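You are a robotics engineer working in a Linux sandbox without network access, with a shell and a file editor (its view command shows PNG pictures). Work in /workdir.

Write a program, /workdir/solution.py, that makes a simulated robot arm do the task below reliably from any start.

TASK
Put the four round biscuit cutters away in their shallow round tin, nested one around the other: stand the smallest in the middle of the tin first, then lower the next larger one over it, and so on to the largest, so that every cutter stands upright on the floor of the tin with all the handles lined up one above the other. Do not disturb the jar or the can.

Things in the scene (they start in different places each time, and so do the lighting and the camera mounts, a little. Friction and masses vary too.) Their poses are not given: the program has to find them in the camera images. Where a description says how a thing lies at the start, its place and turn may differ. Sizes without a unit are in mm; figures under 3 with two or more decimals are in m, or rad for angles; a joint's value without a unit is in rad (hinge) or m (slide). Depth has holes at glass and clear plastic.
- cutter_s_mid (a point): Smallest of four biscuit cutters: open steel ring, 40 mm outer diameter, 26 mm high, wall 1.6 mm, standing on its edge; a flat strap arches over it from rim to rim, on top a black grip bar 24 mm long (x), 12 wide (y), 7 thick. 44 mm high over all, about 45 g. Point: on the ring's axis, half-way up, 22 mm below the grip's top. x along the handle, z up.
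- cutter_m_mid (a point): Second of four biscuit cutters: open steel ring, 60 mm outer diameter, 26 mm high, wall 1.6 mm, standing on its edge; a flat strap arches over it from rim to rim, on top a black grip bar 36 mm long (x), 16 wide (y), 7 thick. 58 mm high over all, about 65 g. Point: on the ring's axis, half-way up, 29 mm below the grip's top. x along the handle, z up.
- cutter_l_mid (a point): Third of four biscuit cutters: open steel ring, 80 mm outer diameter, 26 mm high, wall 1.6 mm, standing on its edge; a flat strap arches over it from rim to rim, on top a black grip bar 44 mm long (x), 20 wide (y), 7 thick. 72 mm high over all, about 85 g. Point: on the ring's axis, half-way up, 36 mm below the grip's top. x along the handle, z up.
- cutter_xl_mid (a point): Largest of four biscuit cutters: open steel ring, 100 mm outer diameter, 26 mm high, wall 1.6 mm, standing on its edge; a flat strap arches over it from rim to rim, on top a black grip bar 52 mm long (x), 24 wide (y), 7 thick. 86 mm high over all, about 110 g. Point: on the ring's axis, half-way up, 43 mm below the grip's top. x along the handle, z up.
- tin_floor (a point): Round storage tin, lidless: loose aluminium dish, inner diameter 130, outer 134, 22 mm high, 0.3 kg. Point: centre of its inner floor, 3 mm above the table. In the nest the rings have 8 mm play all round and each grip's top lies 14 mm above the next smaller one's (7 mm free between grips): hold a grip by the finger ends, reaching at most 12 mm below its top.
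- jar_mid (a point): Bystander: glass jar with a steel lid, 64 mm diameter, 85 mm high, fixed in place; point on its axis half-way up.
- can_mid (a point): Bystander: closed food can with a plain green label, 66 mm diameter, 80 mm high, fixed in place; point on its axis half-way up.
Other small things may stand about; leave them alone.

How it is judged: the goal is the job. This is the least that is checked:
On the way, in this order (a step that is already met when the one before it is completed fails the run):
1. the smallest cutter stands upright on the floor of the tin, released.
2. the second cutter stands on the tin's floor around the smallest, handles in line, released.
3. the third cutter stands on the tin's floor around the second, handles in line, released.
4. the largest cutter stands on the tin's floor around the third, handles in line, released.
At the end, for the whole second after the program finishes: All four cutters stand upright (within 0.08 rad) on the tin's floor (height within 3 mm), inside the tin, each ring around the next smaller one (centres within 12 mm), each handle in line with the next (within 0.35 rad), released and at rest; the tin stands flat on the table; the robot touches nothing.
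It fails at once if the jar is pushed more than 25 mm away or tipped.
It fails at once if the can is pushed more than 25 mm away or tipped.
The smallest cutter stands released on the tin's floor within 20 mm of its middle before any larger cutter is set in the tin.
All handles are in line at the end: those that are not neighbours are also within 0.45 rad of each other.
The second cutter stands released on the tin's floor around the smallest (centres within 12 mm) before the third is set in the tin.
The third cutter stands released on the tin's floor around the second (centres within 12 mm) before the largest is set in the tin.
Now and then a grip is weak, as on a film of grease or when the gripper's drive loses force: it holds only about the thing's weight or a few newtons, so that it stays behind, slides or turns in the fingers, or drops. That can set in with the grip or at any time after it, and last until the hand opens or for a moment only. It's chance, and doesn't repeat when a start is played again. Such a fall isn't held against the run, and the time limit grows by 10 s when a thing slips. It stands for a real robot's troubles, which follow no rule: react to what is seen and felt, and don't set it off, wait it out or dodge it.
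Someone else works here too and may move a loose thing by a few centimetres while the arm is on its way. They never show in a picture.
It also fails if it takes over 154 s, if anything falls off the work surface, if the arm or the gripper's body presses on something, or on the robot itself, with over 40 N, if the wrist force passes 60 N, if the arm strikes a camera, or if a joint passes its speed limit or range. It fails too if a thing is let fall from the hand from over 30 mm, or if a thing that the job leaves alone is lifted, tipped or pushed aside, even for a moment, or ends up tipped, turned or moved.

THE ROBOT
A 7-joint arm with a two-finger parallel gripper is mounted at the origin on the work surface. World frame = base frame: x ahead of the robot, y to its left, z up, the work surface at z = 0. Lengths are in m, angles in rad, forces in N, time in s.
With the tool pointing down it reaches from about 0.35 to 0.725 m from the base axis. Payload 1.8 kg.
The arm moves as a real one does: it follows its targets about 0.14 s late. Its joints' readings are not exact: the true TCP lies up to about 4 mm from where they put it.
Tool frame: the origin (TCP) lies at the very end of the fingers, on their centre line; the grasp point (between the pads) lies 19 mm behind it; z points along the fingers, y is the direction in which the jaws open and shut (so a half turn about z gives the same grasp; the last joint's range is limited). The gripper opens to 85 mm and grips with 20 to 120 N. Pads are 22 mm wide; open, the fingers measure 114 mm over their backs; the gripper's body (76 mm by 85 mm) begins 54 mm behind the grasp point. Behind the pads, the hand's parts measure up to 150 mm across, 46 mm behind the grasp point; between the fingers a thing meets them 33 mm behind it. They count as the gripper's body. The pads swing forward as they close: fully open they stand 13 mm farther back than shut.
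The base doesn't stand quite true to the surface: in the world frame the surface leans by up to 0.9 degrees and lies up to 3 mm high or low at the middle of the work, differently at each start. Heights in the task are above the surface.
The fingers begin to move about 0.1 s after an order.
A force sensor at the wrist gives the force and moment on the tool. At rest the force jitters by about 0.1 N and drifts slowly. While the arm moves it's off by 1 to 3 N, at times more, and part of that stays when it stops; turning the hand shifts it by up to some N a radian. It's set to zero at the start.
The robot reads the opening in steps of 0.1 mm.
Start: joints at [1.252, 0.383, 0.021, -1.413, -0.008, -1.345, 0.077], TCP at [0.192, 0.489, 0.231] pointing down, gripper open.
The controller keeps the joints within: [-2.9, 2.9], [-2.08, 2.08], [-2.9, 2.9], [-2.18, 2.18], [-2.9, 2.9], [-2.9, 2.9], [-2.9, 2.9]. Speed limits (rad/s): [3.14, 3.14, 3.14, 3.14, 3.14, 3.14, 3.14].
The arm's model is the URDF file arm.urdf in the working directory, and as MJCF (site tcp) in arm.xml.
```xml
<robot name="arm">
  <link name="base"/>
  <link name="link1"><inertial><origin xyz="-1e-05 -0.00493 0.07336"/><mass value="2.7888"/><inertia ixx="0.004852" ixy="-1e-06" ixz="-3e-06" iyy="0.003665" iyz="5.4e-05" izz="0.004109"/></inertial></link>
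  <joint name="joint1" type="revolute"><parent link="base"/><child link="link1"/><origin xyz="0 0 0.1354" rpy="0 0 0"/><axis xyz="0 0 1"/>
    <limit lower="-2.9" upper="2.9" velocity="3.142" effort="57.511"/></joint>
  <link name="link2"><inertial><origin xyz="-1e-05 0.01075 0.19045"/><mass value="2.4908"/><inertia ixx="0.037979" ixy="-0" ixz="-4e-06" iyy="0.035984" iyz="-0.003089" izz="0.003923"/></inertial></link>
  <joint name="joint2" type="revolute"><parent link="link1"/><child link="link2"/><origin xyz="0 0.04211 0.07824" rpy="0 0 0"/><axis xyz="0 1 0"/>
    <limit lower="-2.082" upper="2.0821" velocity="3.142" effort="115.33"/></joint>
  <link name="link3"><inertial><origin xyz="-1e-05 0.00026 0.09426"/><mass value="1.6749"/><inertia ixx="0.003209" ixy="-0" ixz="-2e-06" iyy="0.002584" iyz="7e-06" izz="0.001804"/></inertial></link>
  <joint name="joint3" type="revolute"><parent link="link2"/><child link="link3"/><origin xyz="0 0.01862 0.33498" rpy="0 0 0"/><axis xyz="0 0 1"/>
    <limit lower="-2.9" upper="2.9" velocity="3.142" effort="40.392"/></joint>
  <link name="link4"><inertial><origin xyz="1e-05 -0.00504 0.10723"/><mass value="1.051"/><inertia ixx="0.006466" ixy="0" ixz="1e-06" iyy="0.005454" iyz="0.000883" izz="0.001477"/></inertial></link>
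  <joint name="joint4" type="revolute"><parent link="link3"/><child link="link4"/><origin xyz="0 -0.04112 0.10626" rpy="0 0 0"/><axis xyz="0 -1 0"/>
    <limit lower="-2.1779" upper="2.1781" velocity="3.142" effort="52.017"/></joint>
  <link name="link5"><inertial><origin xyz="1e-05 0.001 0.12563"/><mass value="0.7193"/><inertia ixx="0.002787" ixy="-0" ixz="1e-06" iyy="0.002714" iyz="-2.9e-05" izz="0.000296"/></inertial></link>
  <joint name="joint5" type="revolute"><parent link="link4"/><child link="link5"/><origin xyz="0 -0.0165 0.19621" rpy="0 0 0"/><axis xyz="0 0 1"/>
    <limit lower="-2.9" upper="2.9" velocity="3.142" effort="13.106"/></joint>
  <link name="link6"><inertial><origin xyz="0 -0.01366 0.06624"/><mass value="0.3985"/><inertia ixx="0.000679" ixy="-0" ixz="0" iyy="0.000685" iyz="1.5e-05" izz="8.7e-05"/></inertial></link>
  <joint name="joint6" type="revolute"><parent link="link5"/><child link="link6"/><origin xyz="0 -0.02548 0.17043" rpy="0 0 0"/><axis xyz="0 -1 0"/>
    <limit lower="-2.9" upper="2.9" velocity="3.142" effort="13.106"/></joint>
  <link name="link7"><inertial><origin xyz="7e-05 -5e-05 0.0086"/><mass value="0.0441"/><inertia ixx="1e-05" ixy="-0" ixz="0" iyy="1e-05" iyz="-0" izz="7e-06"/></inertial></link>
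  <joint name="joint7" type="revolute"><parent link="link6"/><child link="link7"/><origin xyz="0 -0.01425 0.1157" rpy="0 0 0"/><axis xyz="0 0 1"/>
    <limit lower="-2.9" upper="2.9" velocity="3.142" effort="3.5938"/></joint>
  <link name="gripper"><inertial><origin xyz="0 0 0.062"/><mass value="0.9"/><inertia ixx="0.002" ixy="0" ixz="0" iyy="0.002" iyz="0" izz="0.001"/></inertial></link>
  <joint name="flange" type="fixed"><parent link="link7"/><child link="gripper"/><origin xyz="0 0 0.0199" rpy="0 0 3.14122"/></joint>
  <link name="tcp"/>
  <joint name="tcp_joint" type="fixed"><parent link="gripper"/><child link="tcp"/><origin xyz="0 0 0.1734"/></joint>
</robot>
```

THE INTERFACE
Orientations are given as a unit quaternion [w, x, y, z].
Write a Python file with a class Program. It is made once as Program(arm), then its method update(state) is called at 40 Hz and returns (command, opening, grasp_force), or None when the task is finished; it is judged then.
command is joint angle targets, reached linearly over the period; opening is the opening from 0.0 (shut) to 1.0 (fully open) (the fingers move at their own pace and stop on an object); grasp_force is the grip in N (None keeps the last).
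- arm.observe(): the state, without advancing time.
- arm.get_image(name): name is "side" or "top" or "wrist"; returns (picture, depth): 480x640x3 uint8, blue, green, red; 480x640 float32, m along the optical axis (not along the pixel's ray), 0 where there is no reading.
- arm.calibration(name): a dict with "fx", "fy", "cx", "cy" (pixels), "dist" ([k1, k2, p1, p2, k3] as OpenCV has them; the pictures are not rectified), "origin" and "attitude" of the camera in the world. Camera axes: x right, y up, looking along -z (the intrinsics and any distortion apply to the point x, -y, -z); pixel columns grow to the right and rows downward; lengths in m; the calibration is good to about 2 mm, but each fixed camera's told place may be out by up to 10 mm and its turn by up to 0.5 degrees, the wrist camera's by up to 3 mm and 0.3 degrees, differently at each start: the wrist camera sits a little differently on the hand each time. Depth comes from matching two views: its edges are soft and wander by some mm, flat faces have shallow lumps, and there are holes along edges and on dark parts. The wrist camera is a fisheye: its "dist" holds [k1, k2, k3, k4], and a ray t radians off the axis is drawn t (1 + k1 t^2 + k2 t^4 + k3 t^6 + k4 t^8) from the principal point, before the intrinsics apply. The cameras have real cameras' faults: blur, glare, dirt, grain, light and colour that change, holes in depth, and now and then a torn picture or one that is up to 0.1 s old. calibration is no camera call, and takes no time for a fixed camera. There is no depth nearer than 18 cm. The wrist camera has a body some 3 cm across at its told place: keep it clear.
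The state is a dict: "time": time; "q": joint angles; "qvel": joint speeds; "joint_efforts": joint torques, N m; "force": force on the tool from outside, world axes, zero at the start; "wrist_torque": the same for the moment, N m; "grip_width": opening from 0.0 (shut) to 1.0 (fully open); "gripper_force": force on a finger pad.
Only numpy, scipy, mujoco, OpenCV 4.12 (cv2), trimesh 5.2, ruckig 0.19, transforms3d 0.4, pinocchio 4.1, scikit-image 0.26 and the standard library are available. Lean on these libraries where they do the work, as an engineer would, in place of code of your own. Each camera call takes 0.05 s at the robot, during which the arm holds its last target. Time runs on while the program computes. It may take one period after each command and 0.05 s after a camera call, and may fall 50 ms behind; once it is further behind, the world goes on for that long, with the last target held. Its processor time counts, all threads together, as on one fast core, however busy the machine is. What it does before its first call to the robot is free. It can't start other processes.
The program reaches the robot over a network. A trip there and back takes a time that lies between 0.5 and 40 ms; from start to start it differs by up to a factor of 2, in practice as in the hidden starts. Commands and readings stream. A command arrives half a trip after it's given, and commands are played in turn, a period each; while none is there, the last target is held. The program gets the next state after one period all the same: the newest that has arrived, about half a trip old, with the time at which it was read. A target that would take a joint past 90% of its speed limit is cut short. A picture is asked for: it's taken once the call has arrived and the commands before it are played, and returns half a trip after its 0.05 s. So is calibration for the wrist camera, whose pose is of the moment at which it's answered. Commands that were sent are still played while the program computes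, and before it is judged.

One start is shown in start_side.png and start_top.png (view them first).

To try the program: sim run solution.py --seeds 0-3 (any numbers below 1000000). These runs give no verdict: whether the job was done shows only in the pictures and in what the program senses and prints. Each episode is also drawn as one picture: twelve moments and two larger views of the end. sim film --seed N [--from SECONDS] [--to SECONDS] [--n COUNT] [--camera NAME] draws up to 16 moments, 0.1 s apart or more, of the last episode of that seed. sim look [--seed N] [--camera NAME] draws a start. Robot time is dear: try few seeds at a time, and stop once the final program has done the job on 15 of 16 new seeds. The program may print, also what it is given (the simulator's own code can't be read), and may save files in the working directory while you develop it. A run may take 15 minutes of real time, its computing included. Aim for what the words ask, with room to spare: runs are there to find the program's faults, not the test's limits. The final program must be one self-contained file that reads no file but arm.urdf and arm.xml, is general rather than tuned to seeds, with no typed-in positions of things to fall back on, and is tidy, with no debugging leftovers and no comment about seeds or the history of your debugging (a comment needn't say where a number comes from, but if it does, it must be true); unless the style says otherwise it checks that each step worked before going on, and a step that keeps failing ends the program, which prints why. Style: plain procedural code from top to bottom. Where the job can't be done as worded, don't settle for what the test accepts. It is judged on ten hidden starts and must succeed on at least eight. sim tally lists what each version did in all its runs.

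View /workdir/start_side.png

View /workdir/start_top.png

```bash
cd /workdir; ls -la; cat arm.xml; sim --help; sim run --help; sim look --help; sim film --help; nproc
```

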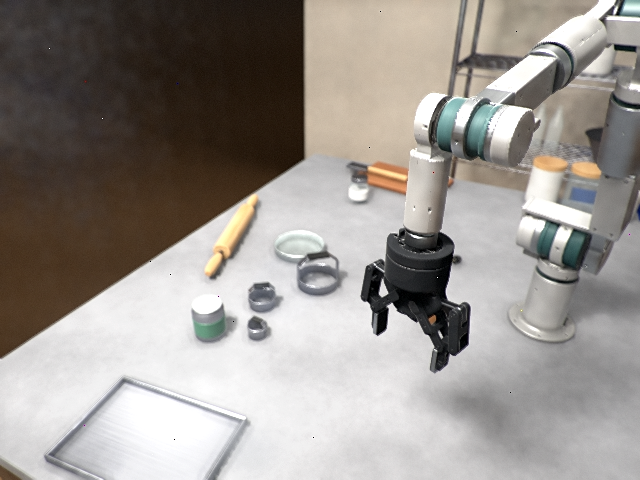

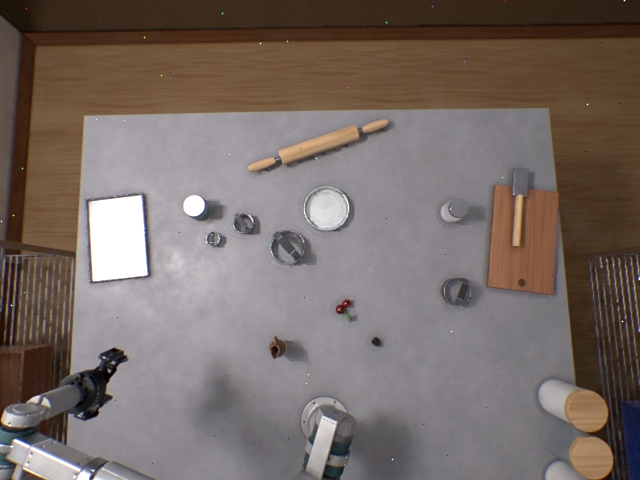

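```text
total 800
drwxr-xr-x  3 agent agent   4096 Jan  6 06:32 .
drwxr-xr-x 23 root  root    4096 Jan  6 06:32 ..
-rw-r--r--  1 agent agent   3451 Jan  1  1970 arm.urdf
-rw-r--r--  1 agent agent   2390 Jan  1  1970 arm.xml
drwxr-xr-x  2 agent agent   4096 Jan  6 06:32 pics
-rw-r--r--  1 agent agent 429235 Jan  1  1970 start_side.png
-rw-r--r--  1 agent agent 367629 Jan  1  1970 start_top.png
<mujoco model="arm">
  <compiler angle="radian" eulerseq="XYZ"/>
  <worldbody>
    <body name="link1" pos="0 0 0.1354" euler="0 0 0">
      <joint name="joint1" axis="0 0 1" range="-2.9 2.9" armature="0.254"/>
      <inertial pos="-1e-05 -0.00493 0.07336" mass="2.7888" fullinertia="0.004852 0.003665 0.004109 -1e-06 -3e-06 5.4e-05"/>
      <body name="link2" pos="0 0.04211 0.07824" euler="0 0 0">
        <joint name="joint2" axis="0 1 0" range="-2.082 2.0821" armature="0.477"/>
        <inertial pos="-1e-05 0.01075 0.19045" mass="2.4908" fullinertia="0.037979 0.035984 0.003923 -0 -4e-06 -0.003089"/>
        <body name="link3" pos="0 0.01862 0.33498" euler="0 0 0">
          <joint name="joint3" axis="0 0 1" range="-2.9 2.9" armature="0.111"/>
          <inertial pos="-1e-05 0.00026 0.09426" mass="1.6749" fullinertia="0.003209 0.002584 0.001804 -0 -2e-06 7e-06"/>
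          <body name="link4" pos="0 -0.04112 0.10626" euler="0 0 0">
            <joint name="joint4" axis="0 -1 0" range="-2.1779 2.1781" armature="0.12"/>
            <inertial pos="1e-05 -0.00504 0.10723" mass="1.051" fullinertia="0.006466 0.005454 0.001477 0 1e-06 0.000883"/>
            <body name="link5" pos="0 -0.0165 0.19621" euler="0 0 0">
              <joint name="joint5" axis="0 0 1" range="-2.9 2.9" armature="0.0252"/>
              <inertial pos="1e-05 0.001 0.12563" mass="0.7193" fullinertia="0.002787 0.002714 0.000296 -0 1e-06 -2.9e-05"/>
              <body name="link6" pos="0 -0.02548 0.17043" euler="0 0 0">
                <joint name="joint6" axis="0 -1 0" range="-2.9 2.9" armature="0.0246"/>
                <inertial pos="0 -0.01366 0.06624" mass="0.3985" fullinertia="0.000679 0.000685 8.7e-05 -0 0 1.5e-05"/>
                <body name="link7" pos="0 -0.01425 0.1157" euler="0 0 0">
                  <joint name="joint7" axis="0 0 1" range="-2.9 2.9" armature="0.00252"/>
                  <inertial pos="7e-05 -5e-05 0.0086" mass="0.0441" fullinertia="1e-05 1e-05 7e-06 -0 0 -0"/>
                  <body name="gripper" pos="0 0 0.0199" euler="0 0 3.14122">
                    <inertial pos="0 0 0.062" mass="0.9" diaginertia="0.002 0.002 0.001"/>
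                    <site name="tcp" pos="0 0 0.1734"/>
                  </body>
                </body>
              </body>
            </body>
          </body>
        </body>
      </body>
    </body>
  </worldbody>
</mujoco>usage: sim [-h] {run,look,film,tally} ...

positional arguments:
  {run,look,film,tally}

options:
  -h, --help            show this help message and exit
usage: sim run [-h] [--seeds SEEDS] [--film] program

positional arguments:
  program

options:
  -h, --help     show this help message and exit
  --seeds SEEDS
  --film
usage: sim look [-h] [--seed SEED] [--camera CAMERA]

options:
  -h, --help       show this help message and exit
  --seed SEED
  --camera CAMERA
usage: sim film [-h] [--seed SEED] [--from START] [--to STOP] [--n N]
                [--camera CAMERA]

options:
  -h, --help       show this help message and exit
  --seed SEED
  --from START
  --to STOP
  --n N
  --camera CAMERA
4
```

```bash
cd /workdir; for s in 1 2 3 4 5 6; do sim look --seed $s --camera top; done; sim look --seed 1 --camera wrist; ls pics; python -c "import matplotlib; print(matplotlib.__version__)"
```

```bash
cd /workdir; mkdir -p dev data; cat > dev/grab0.py <<'E'
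import numpy as np, pickle, time
class Program:
    def __init__(s, arm):
        s.arm=arm
    def update(s, st):
        d={'st':st}
        for n in ('top','side','wrist'):
            d[n]=(s.arm.calibration(n),[s.arm.get_image(n) for _ in range(3)])
            print(n,d[n][0])
        print(st, s.arm.observe()['time'])
        pickle.dump(d,open('data/g0_%d.pkl'%(time.time()*10%100000),'wb'))
        return None
E
sim run dev/grab0.py --seeds 0-1; ls data
```

```text
picture: /workdir/pics/look_1.png
picture: /workdir/pics/look_2.png
picture: /workdir/pics/look_3.png
picture: /workdir/pics/look_4.png
picture: /workdir/pics/look_5.png
picture: /workdir/pics/look_6.png
picture: /workdir/pics/look_7.png
look_1.png
look_2.png
look_3.png
look_4.png
look_5.png
look_6.png
look_7.png
Traceback (most recent call last):
  File "<string>", line 1, in <module>
    import matplotlib; print(matplotlib.__version__)
    ^^^^^^^^^^^^^^^^^
ModuleNotFoundError: No module named 'matplotlib'
```

```text
seed 0: ran (1.96 s, 0.07 s of it while the program computed)
  peaks (forces smoothed over 0.04 s; joint_speed as a share of its limit): {'wrist_N': 0.34, 'joint_speed': 0.01}
  printed:
    top {'fx': 392.82, 'fy': 392.22, 'cx': 321.86, 'cy': 243.25, 'dist': array([-0.05363,  0.0599 ,  0.00045,  0.00134, -0.0205 ]), 'origin': array([ 0.36789153, -0.01642643,  1.19154569]), 'attitude': array([-0.70138329, -0.05458887,  0.05034379,  0.70890552])}
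    side {'fx': 462.02, 'fy': 462.15999999999997, 'cx': 323.15333333333336, 'cy': 241.62666666666667, 'dist': array([ 5.900e-03, -4.444e-02, -1.500e-04, -7.000e-05,  3.001e-02]), 'origin': array([0.08795836, 0.94163668, 0.63677616]), 'attitude': array([-0.1957426 , -0.10645449,  0.49529995,  0.83966079])}
    wrist {'fx': 419.3, 'fy': 419.0, 'cx': 319.5, 'cy': 239.5, 'dist': array([-0.012,  0.   ,  0.   ,  0.   ]), 'origin': array([0.2279591 , 0.56668643, 0.37145645]), 'attitude': array([ 0.9695435 , -0.16314947,  0.03476531, -0.17932938])}
    {'time': 0.0, 'q': array([ 1.25196173,  0.38909169,  0.02587134, -1.41375402, -0.00149124,
           -1.34205756,  0.0726645 ]), 'qvel': array([3.21606161e-04, 3.31039931e-03, 6.72398471e-04, 6.06510148e-03,
           3.07058976e-03, 1.99620876e-03, 5.48898893e-05]), 'joint_efforts': array([-1.86642683e-01, -1.76806029e+01, -9.38130029e-01,  1.05881363e+01,
           -3.67679994e-01, -1.99101003e-01,  1.58301209e-02]), 'force': array([0., 0., 0.]), 'wrist_torque': array([-0.00285796, -0.00184863, -0.00429883]), 'gripper_force': 0.0, 'grip_width': 1.0001405152224825} 0.65
seed 1: ran (1.91 s, 0.05 s of it while the program computed)
  peaks (forces smoothed over 0.04 s; joint_speed as a share of its limit): {'wrist_N': 0.4, 'joint_speed': 0.02}
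  printed:
    top {'fx': 392.82, 'fy': 392.22, 'cx': 321.86, 'cy': 243.25, 'dist': array([-0.05363,  0.0599 ,  0.00045,  0.00134, -0.0205 ]), 'origin': array([0.36013718, 0.00659767, 1.20886286]), 'attitude': array([-0.69804629, -0.05282246,  0.05000431,  0.71234874])}
    side {'fx': 462.02, 'fy': 462.15999999999997, 'cx': 323.15333333333336, 'cy': 241.62666666666667, 'dist': array([ 5.900e-03, -4.444e-02, -1.500e-04, -7.000e-05,  3.001e-02]), 'origin': array([0.09546504, 0.96136155, 0.64550938]), 'attitude': array([-0.17995355, -0.10884181,  0.49372219,  0.84380601])}
    wrist {'fx': 419.3, 'fy': 419.0, 'cx': 319.5, 'cy': 239.5, 'dist': array([-0.012,  0.   ,  0.   ,  0.   ]), 'origin': array([0.22613925, 0.56536466, 0.37322843]), 'attitude': array([ 0.96939179, -0.16230092,  0.03463945, -0.18093669])}
    {'time': 0.0, 'q': array([ 1.25541120e+00,  3.83412733e-01,  2.59669220e-02, -1.41738216e+00,
           -7.21931717e-04, -1.34234504e+00,  7.91581378e-02]), 'qvel': array([ 0.00219276,  0.00322058,  0.00279003,  0.00032559, -0.06836156,
            0.00060016, -0.00019469]), 'joint_efforts': array([-5.74865681e-01, -2.22813479e+01, -1.02801678e+00,  7.41434582e+00,
           -3.76465694e-01, -2.43516816e-02,  1.55599699e-02]), 'force': array([0., 0., 0.]), 'wrist_torque': array([ 0.00424213, -0.00970579,  0.00287156]), 'gripper_force': 0.0, 'grip_width': 1.0001405152224825} 0.6083
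2 run
g0_72700.pkl
g0_72737.pkl
```

```bash
cd /workdir; python -c "
import cv2,numpy as np,pickle,glob
im=[cv2.imread(f'pics/look_{i}.png') for i in range(1,7)]
print(im[0].shape)
cv2.imwrite('dev/a.png',np.vstack([np.hstack(im[:3]),np.hstack(im[3:])]))
d=pickle.load(open(sorted(glob.glob('data/g0*'))[0],'rb'))
r=[]
for n in ('top','side','wrist'):
    c,D=d[n][1][0]
    v=D[D>0]; lo,hi=np.percentile(v,[2,80])
    C=cv2.applyColorMap(np.clip((D-lo)/(hi-lo)*255,0,255).astype('u1'),cv2.COLORMAP_TURBO);C[D==0]=0
    r.append(np.vstack([c,C]))
cv2.imwrite('dev/b.png',np.hstack(r))
"
```

View /workdir/dev/a.png

View /workdir/dev/b.png

```text
(480, 640, 3)
```

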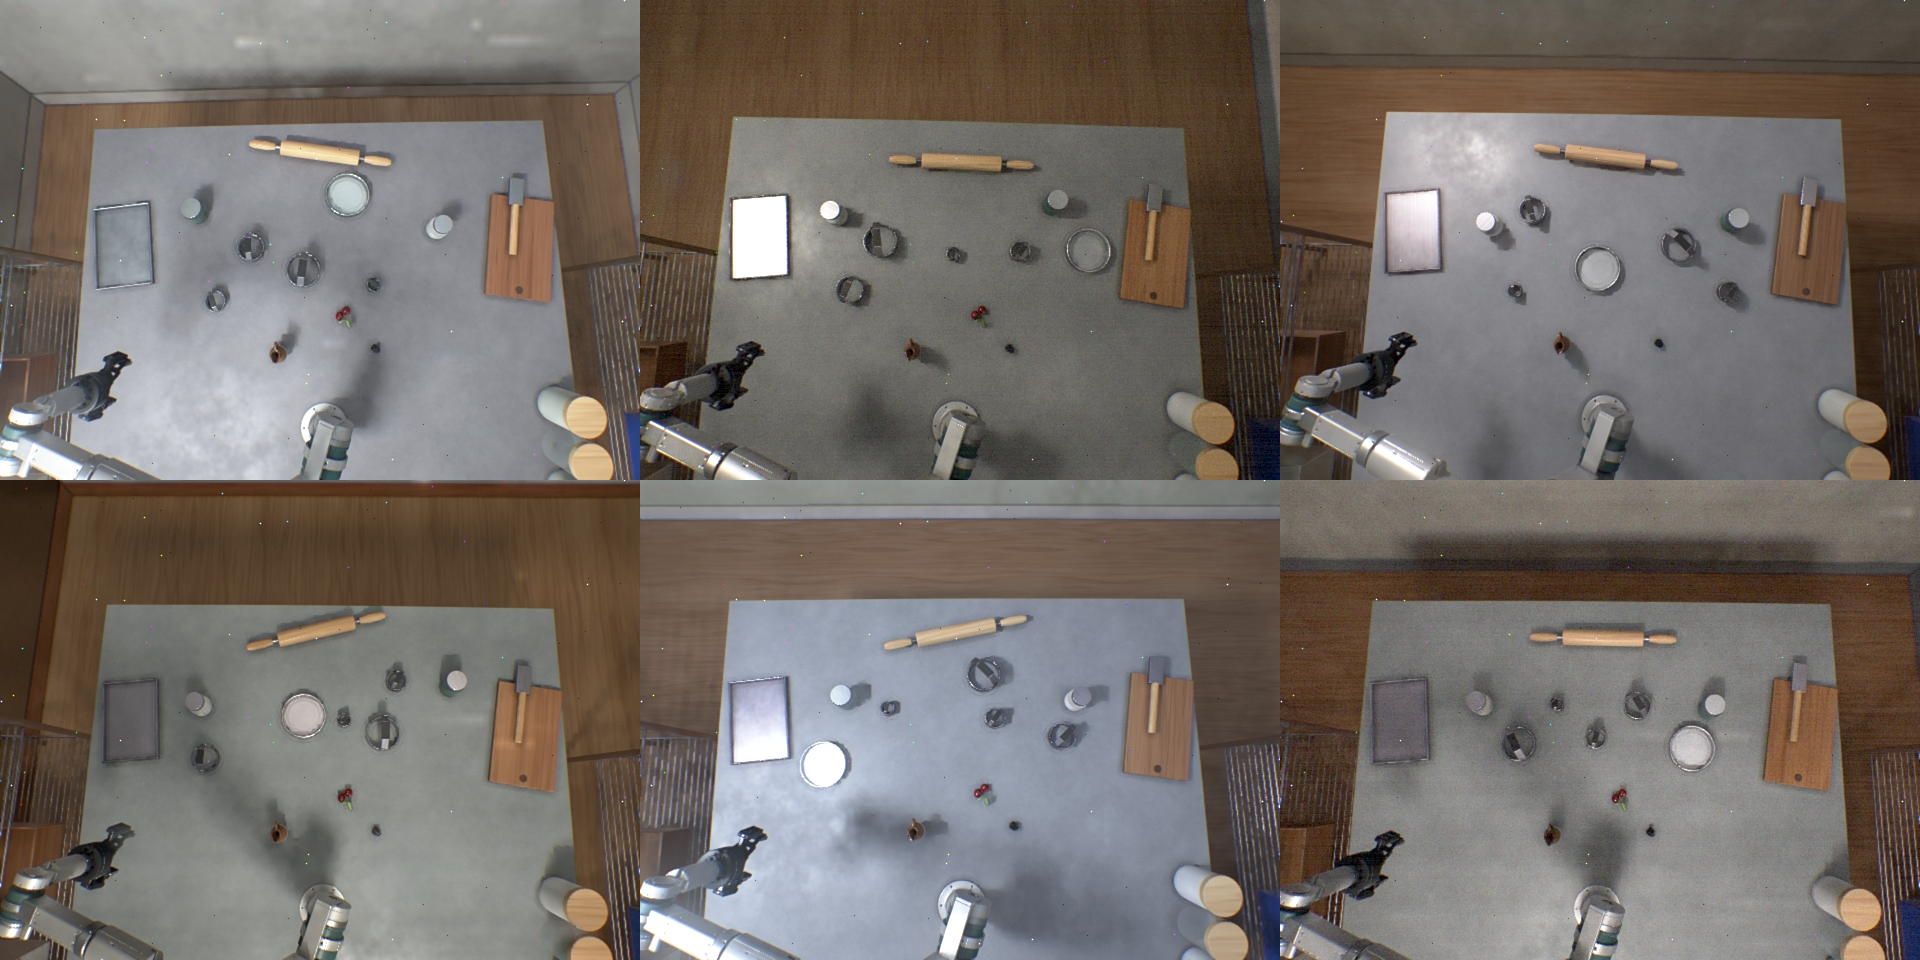

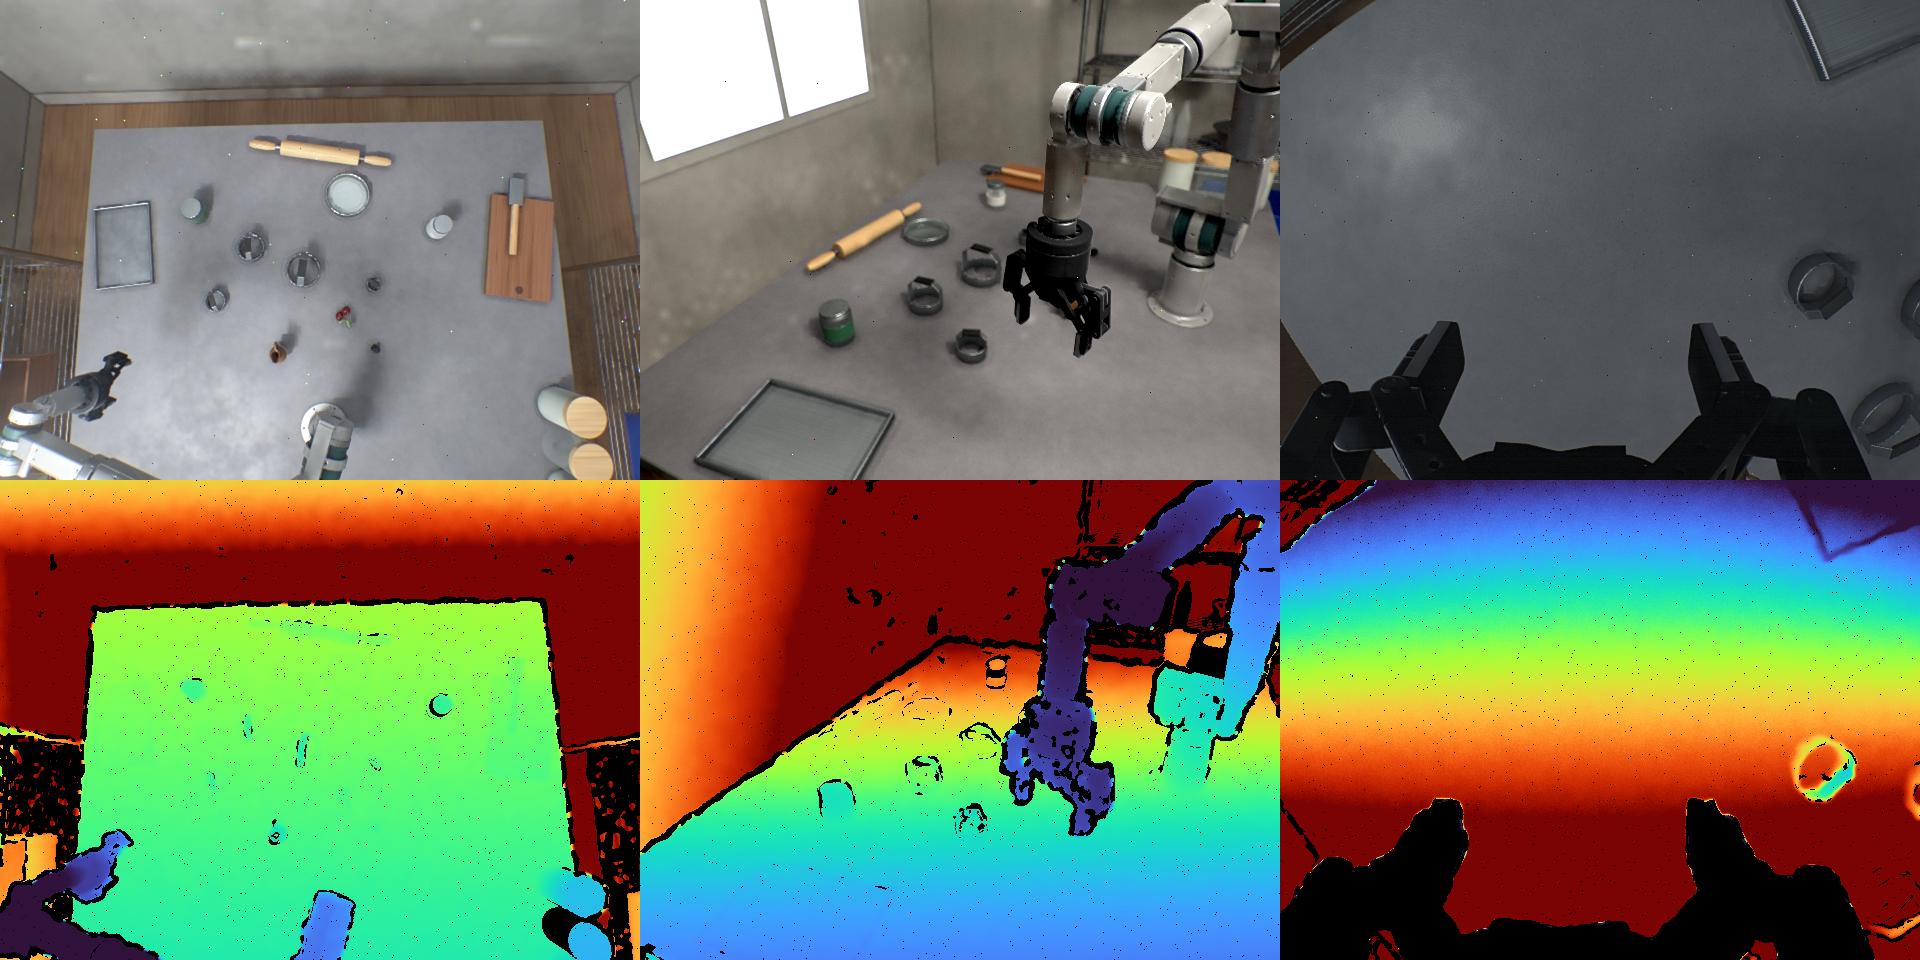

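```bash
cd /workdir; cat > dev/base.py <<'E'
import numpy as np, pickle, mujoco, cv2
from scipy.spatial.transform import Rotation
DT=0.025
MODEL=mujoco.MjModel.from_xml_path('arm.xml'); DATA=mujoco.MjData(MODEL)
def fk(q):
    DATA.qpos[:]=q; mujoco.mj_kinematics(MODEL,DATA)
    return DATA.site_xpos[0].copy(), DATA.site_xmat[0].reshape(3,3).copy()
def down(yaw):
    c,s=np.cos(yaw),np.sin(yaw)
    return np.array([[c,s,0],[s,-c,0],[0,0,-1.]])
def ik(p,R,q):
    q=q.copy(); J=np.zeros((6,7))
    for _ in range(30):
        p0,R0=fk(q)
        e=np.r_[p-p0,Rotation.from_matrix(R@R0.T).as_rotvec(),-q[2]]
        if np.abs(e).max()<1e-6: break
        mujoco.mj_comPos(MODEL,DATA); mujoco.mj_jacSite(MODEL,DATA,J[:3],J[3:],0)
        A=np.vstack([J,np.eye(7)[2]])
        q+=np.clip(np.linalg.solve(A.T@A+1e-5*np.eye(7),A.T@e),-.3,.3)
    return q
E
python - <<'E'
import sys; sys.path.insert(0,'dev')
from base import *
import glob
np.set_printoptions(precision=4,suppress=True)
for f in sorted(glob.glob('data/g0*')):
    d=pickle.load(open(f,'rb')); p,R=fk(d['st']['q']); c=d['wrist'][0]
    Rc=Rotation.from_quat(c['attitude'],scalar_first=True).as_matrix()
    print(p,R,R.T@(c['origin']-p),R.T@Rc,sep='\n')
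q=d['st']['q']
for r in (.3,.33,.35,.4,.5,.6,.7,.725,.75):
  for z in (.03,.1,.17,.25,.3):
    q1=ik(np.array([r,0,z]),down(np.pi),np.array([0,.4,0,-1.4,0,-1.3,0])); print(r,z,q1,np.linalg.norm(fk(q1)[0]-[r,0,z]).round(4))
E
```

```text
[0.1857 0.4904 0.2294]
[[ 0.3615  0.9323 -0.009 ]
 [ 0.9324 -0.3615  0.0012]
 [-0.0021 -0.0089 -1.    ]]
[ 0.0842  0.0093 -0.1441]
[[-0.0005  0.9456  0.3252]
 [ 1.      0.0007 -0.0002]
 [-0.0004  0.3252 -0.9456]]
[0.1881 0.4912 0.2277]
[[ 0.3586  0.9334 -0.0089]
 [ 0.9335 -0.3587 -0.0006]
 [-0.0038 -0.0081 -1.    ]]
[ 0.0842  0.009  -0.1441]
[[-0.0004  0.9456  0.3253]
 [ 1.      0.0002  0.0009]
 [ 0.0008  0.3253 -0.9456]]
0.3 0.03 [-0.1433  0.2157  0.     -2.3408  3.1416  0.5851 -0.1429] 0.0
0.3 0.1 [ 1.2553 -0.0192  0.     -3.4677  0.9664  1.0337 -0.9586] 0.156
0.3 0.17 [ 0.1224 -0.0551 -0.     -2.1242 -0.     -1.0726 -3.0188] 0.0
0.3 0.25 [ 0.1224 -0.1298 -0.     -1.9547  0.     -1.3167 -3.0188] 0.0
0.3 0.3 [ 0.1224 -0.1515  0.     -1.8339  0.     -1.4592 -3.0188] 0.0
0.33 0.03 [-0.1302  0.2676  0.     -2.2623  3.1416  0.6116 -0.1298] 0.0
0.33 0.1 [-0.1302  0.1191  0.     -2.1753  3.1416  0.8472 -0.1298] 0.0
0.33 0.17 [ 0.1112  0.0141 -0.     -2.0568 -0.     -1.0706 -3.03  ] 0.0
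0.33 0.25 [ 0.1112 -0.0593  0.     -1.8924 -0.     -1.3084 -3.03  ] 0.0
0.33 0.3 [ 0.1112 -0.0816  0.     -1.7739  0.     -1.4494 -3.03  ] 0.0
0.35 0.03 [ 0.0873 -0.1791  0.     -2.4967  1.3247  0.0476  0.    ] 0.141
0.35 0.1 [ 0.063  -0.7018  0.0002 -2.852   0.6039 -0.1804  0.    ] 0.1159
0.35 0.17 [ 0.1048  0.0589 -0.     -2.0099 -0.     -1.0728 -3.0364] 0.0
0.35 0.25 [ 0.1048 -0.0132  0.     -1.8484 -0.     -1.3063 -3.0364] 0.0
0.35 0.3 [ 0.1048 -0.0356  0.     -1.7311  0.     -1.4461 -3.0364] 0.0
0.4 0.03 [ 0.0917  0.3854  0.     -2.0695 -0.     -0.6868 -3.0495] 0.0
0.4 0.1 [ 0.0917  0.2604  0.     -1.992  -0.     -0.8892 -3.0495] 0.0
0.4 0.17 [ 0.0917  0.167   0.     -1.8851  0.     -1.0895 -3.0495] 0.0
0.4 0.25 [ 0.0917  0.0996  0.     -1.7297 -0.     -1.3124 -3.0495] 0.0
0.4 0.3 [ 0.0917  0.078   0.     -1.6145  0.     -1.449  -3.0495] 0.0
0.5 0.03 [ 0.0733  0.551  -0.     -1.7723  0.     -0.8183 -3.0679] 0.0
0.5 0.1 [ 0.0733  0.4514 -0.     -1.7019 -0.     -0.9883 -3.0679] 0.0
0.5 0.17 [ 0.0733  0.3758 -0.     -1.6018  0.     -1.1639 -3.0679] 0.0
0.5 0.25 [ 0.0733  0.3215 -0.     -1.4505  0.     -1.3696 -3.0679] 0.0
0.5 0.3 [ 0.0733  0.3059 -0.     -1.3342  0.     -1.5015 -3.0679] 0.0
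0.6 0.03 [ 0.0611  0.7293 -0.     -1.4305  0.     -0.9819 -3.0801] 0.0
0.6 0.1 [ 0.0611  0.65   -0.     -1.36    0.     -1.1316 -3.0801] 0.0
0.6 0.17 [ 0.0611  0.5923 -0.     -1.2567  0.     -1.2925 -3.0801] 0.0
0.6 0.25 [ 0.0611  0.5574 -0.     -1.0929  0.     -1.4914 -3.0801] 0.0
0.6 0.3 [ 0.0611  0.5558 -0.     -0.9589  0.     -1.6269 -3.0801] 0.0
0.7 0.03 [ 0.0523  0.9445 -0.     -0.9984 -0.     -1.1987 -3.0889] 0.0
0.7 0.1 [ 0.0523  0.8869 -0.     -0.9134 -0.     -1.3413 -3.0889] 0.0
0.7 0.17 [ 0.0523  0.8558 -0.     -0.7803  0.     -1.5055 -3.0889] 0.0
0.7 0.25 [ 0.0523  0.871  -0.     -0.5321  0.     -1.7384 -3.0889] 0.0
0.7 0.3 [ 0.0523  0.9569  0.     -0.2186 -0.     -1.9661 -3.0889] 0.0
0.725 0.03 [ 0.0505  1.0113  0.     -0.8609 -0.     -1.2694 -3.0907] 0.0
0.725 0.1 [ 0.0505  0.9618  0.     -0.7653 -0.     -1.4145 -3.0907] 0.0
0.725 0.17 [ 0.0505  0.9445 -0.     -0.6079 -0.     -1.5892 -3.0907] 0.0
0.725 0.25 [ 0.0505  1.0178 -0.     -0.2379 -0.     -1.8859 -3.0907] 0.0
0.725 0.3 [ 0.0505  1.2028  0.      0.137  -0.     -2.2161 -3.0907] 0.0661
0.75 0.03 [ 0.0488  1.0893  0.     -0.6986  0.     -1.3537 -3.0924] 0.0
0.75 0.1 [ 0.0488  1.0521 -0.     -0.5824 -0.     -1.507  -3.0924] 0.0
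0.75 0.17 [ 0.0488  1.0657  0.     -0.3631  0.     -1.7127 -3.0924] 0.0
0.75 0.25 [ 0.0489  1.2423  0.      0.1202 -0.     -2.1161 -3.0924] 0.0526
0.75 0.3 [ 0.0485  1.0355  0.      0.0214  0.0007 -2.0098 -3.0925] 0.0337
```

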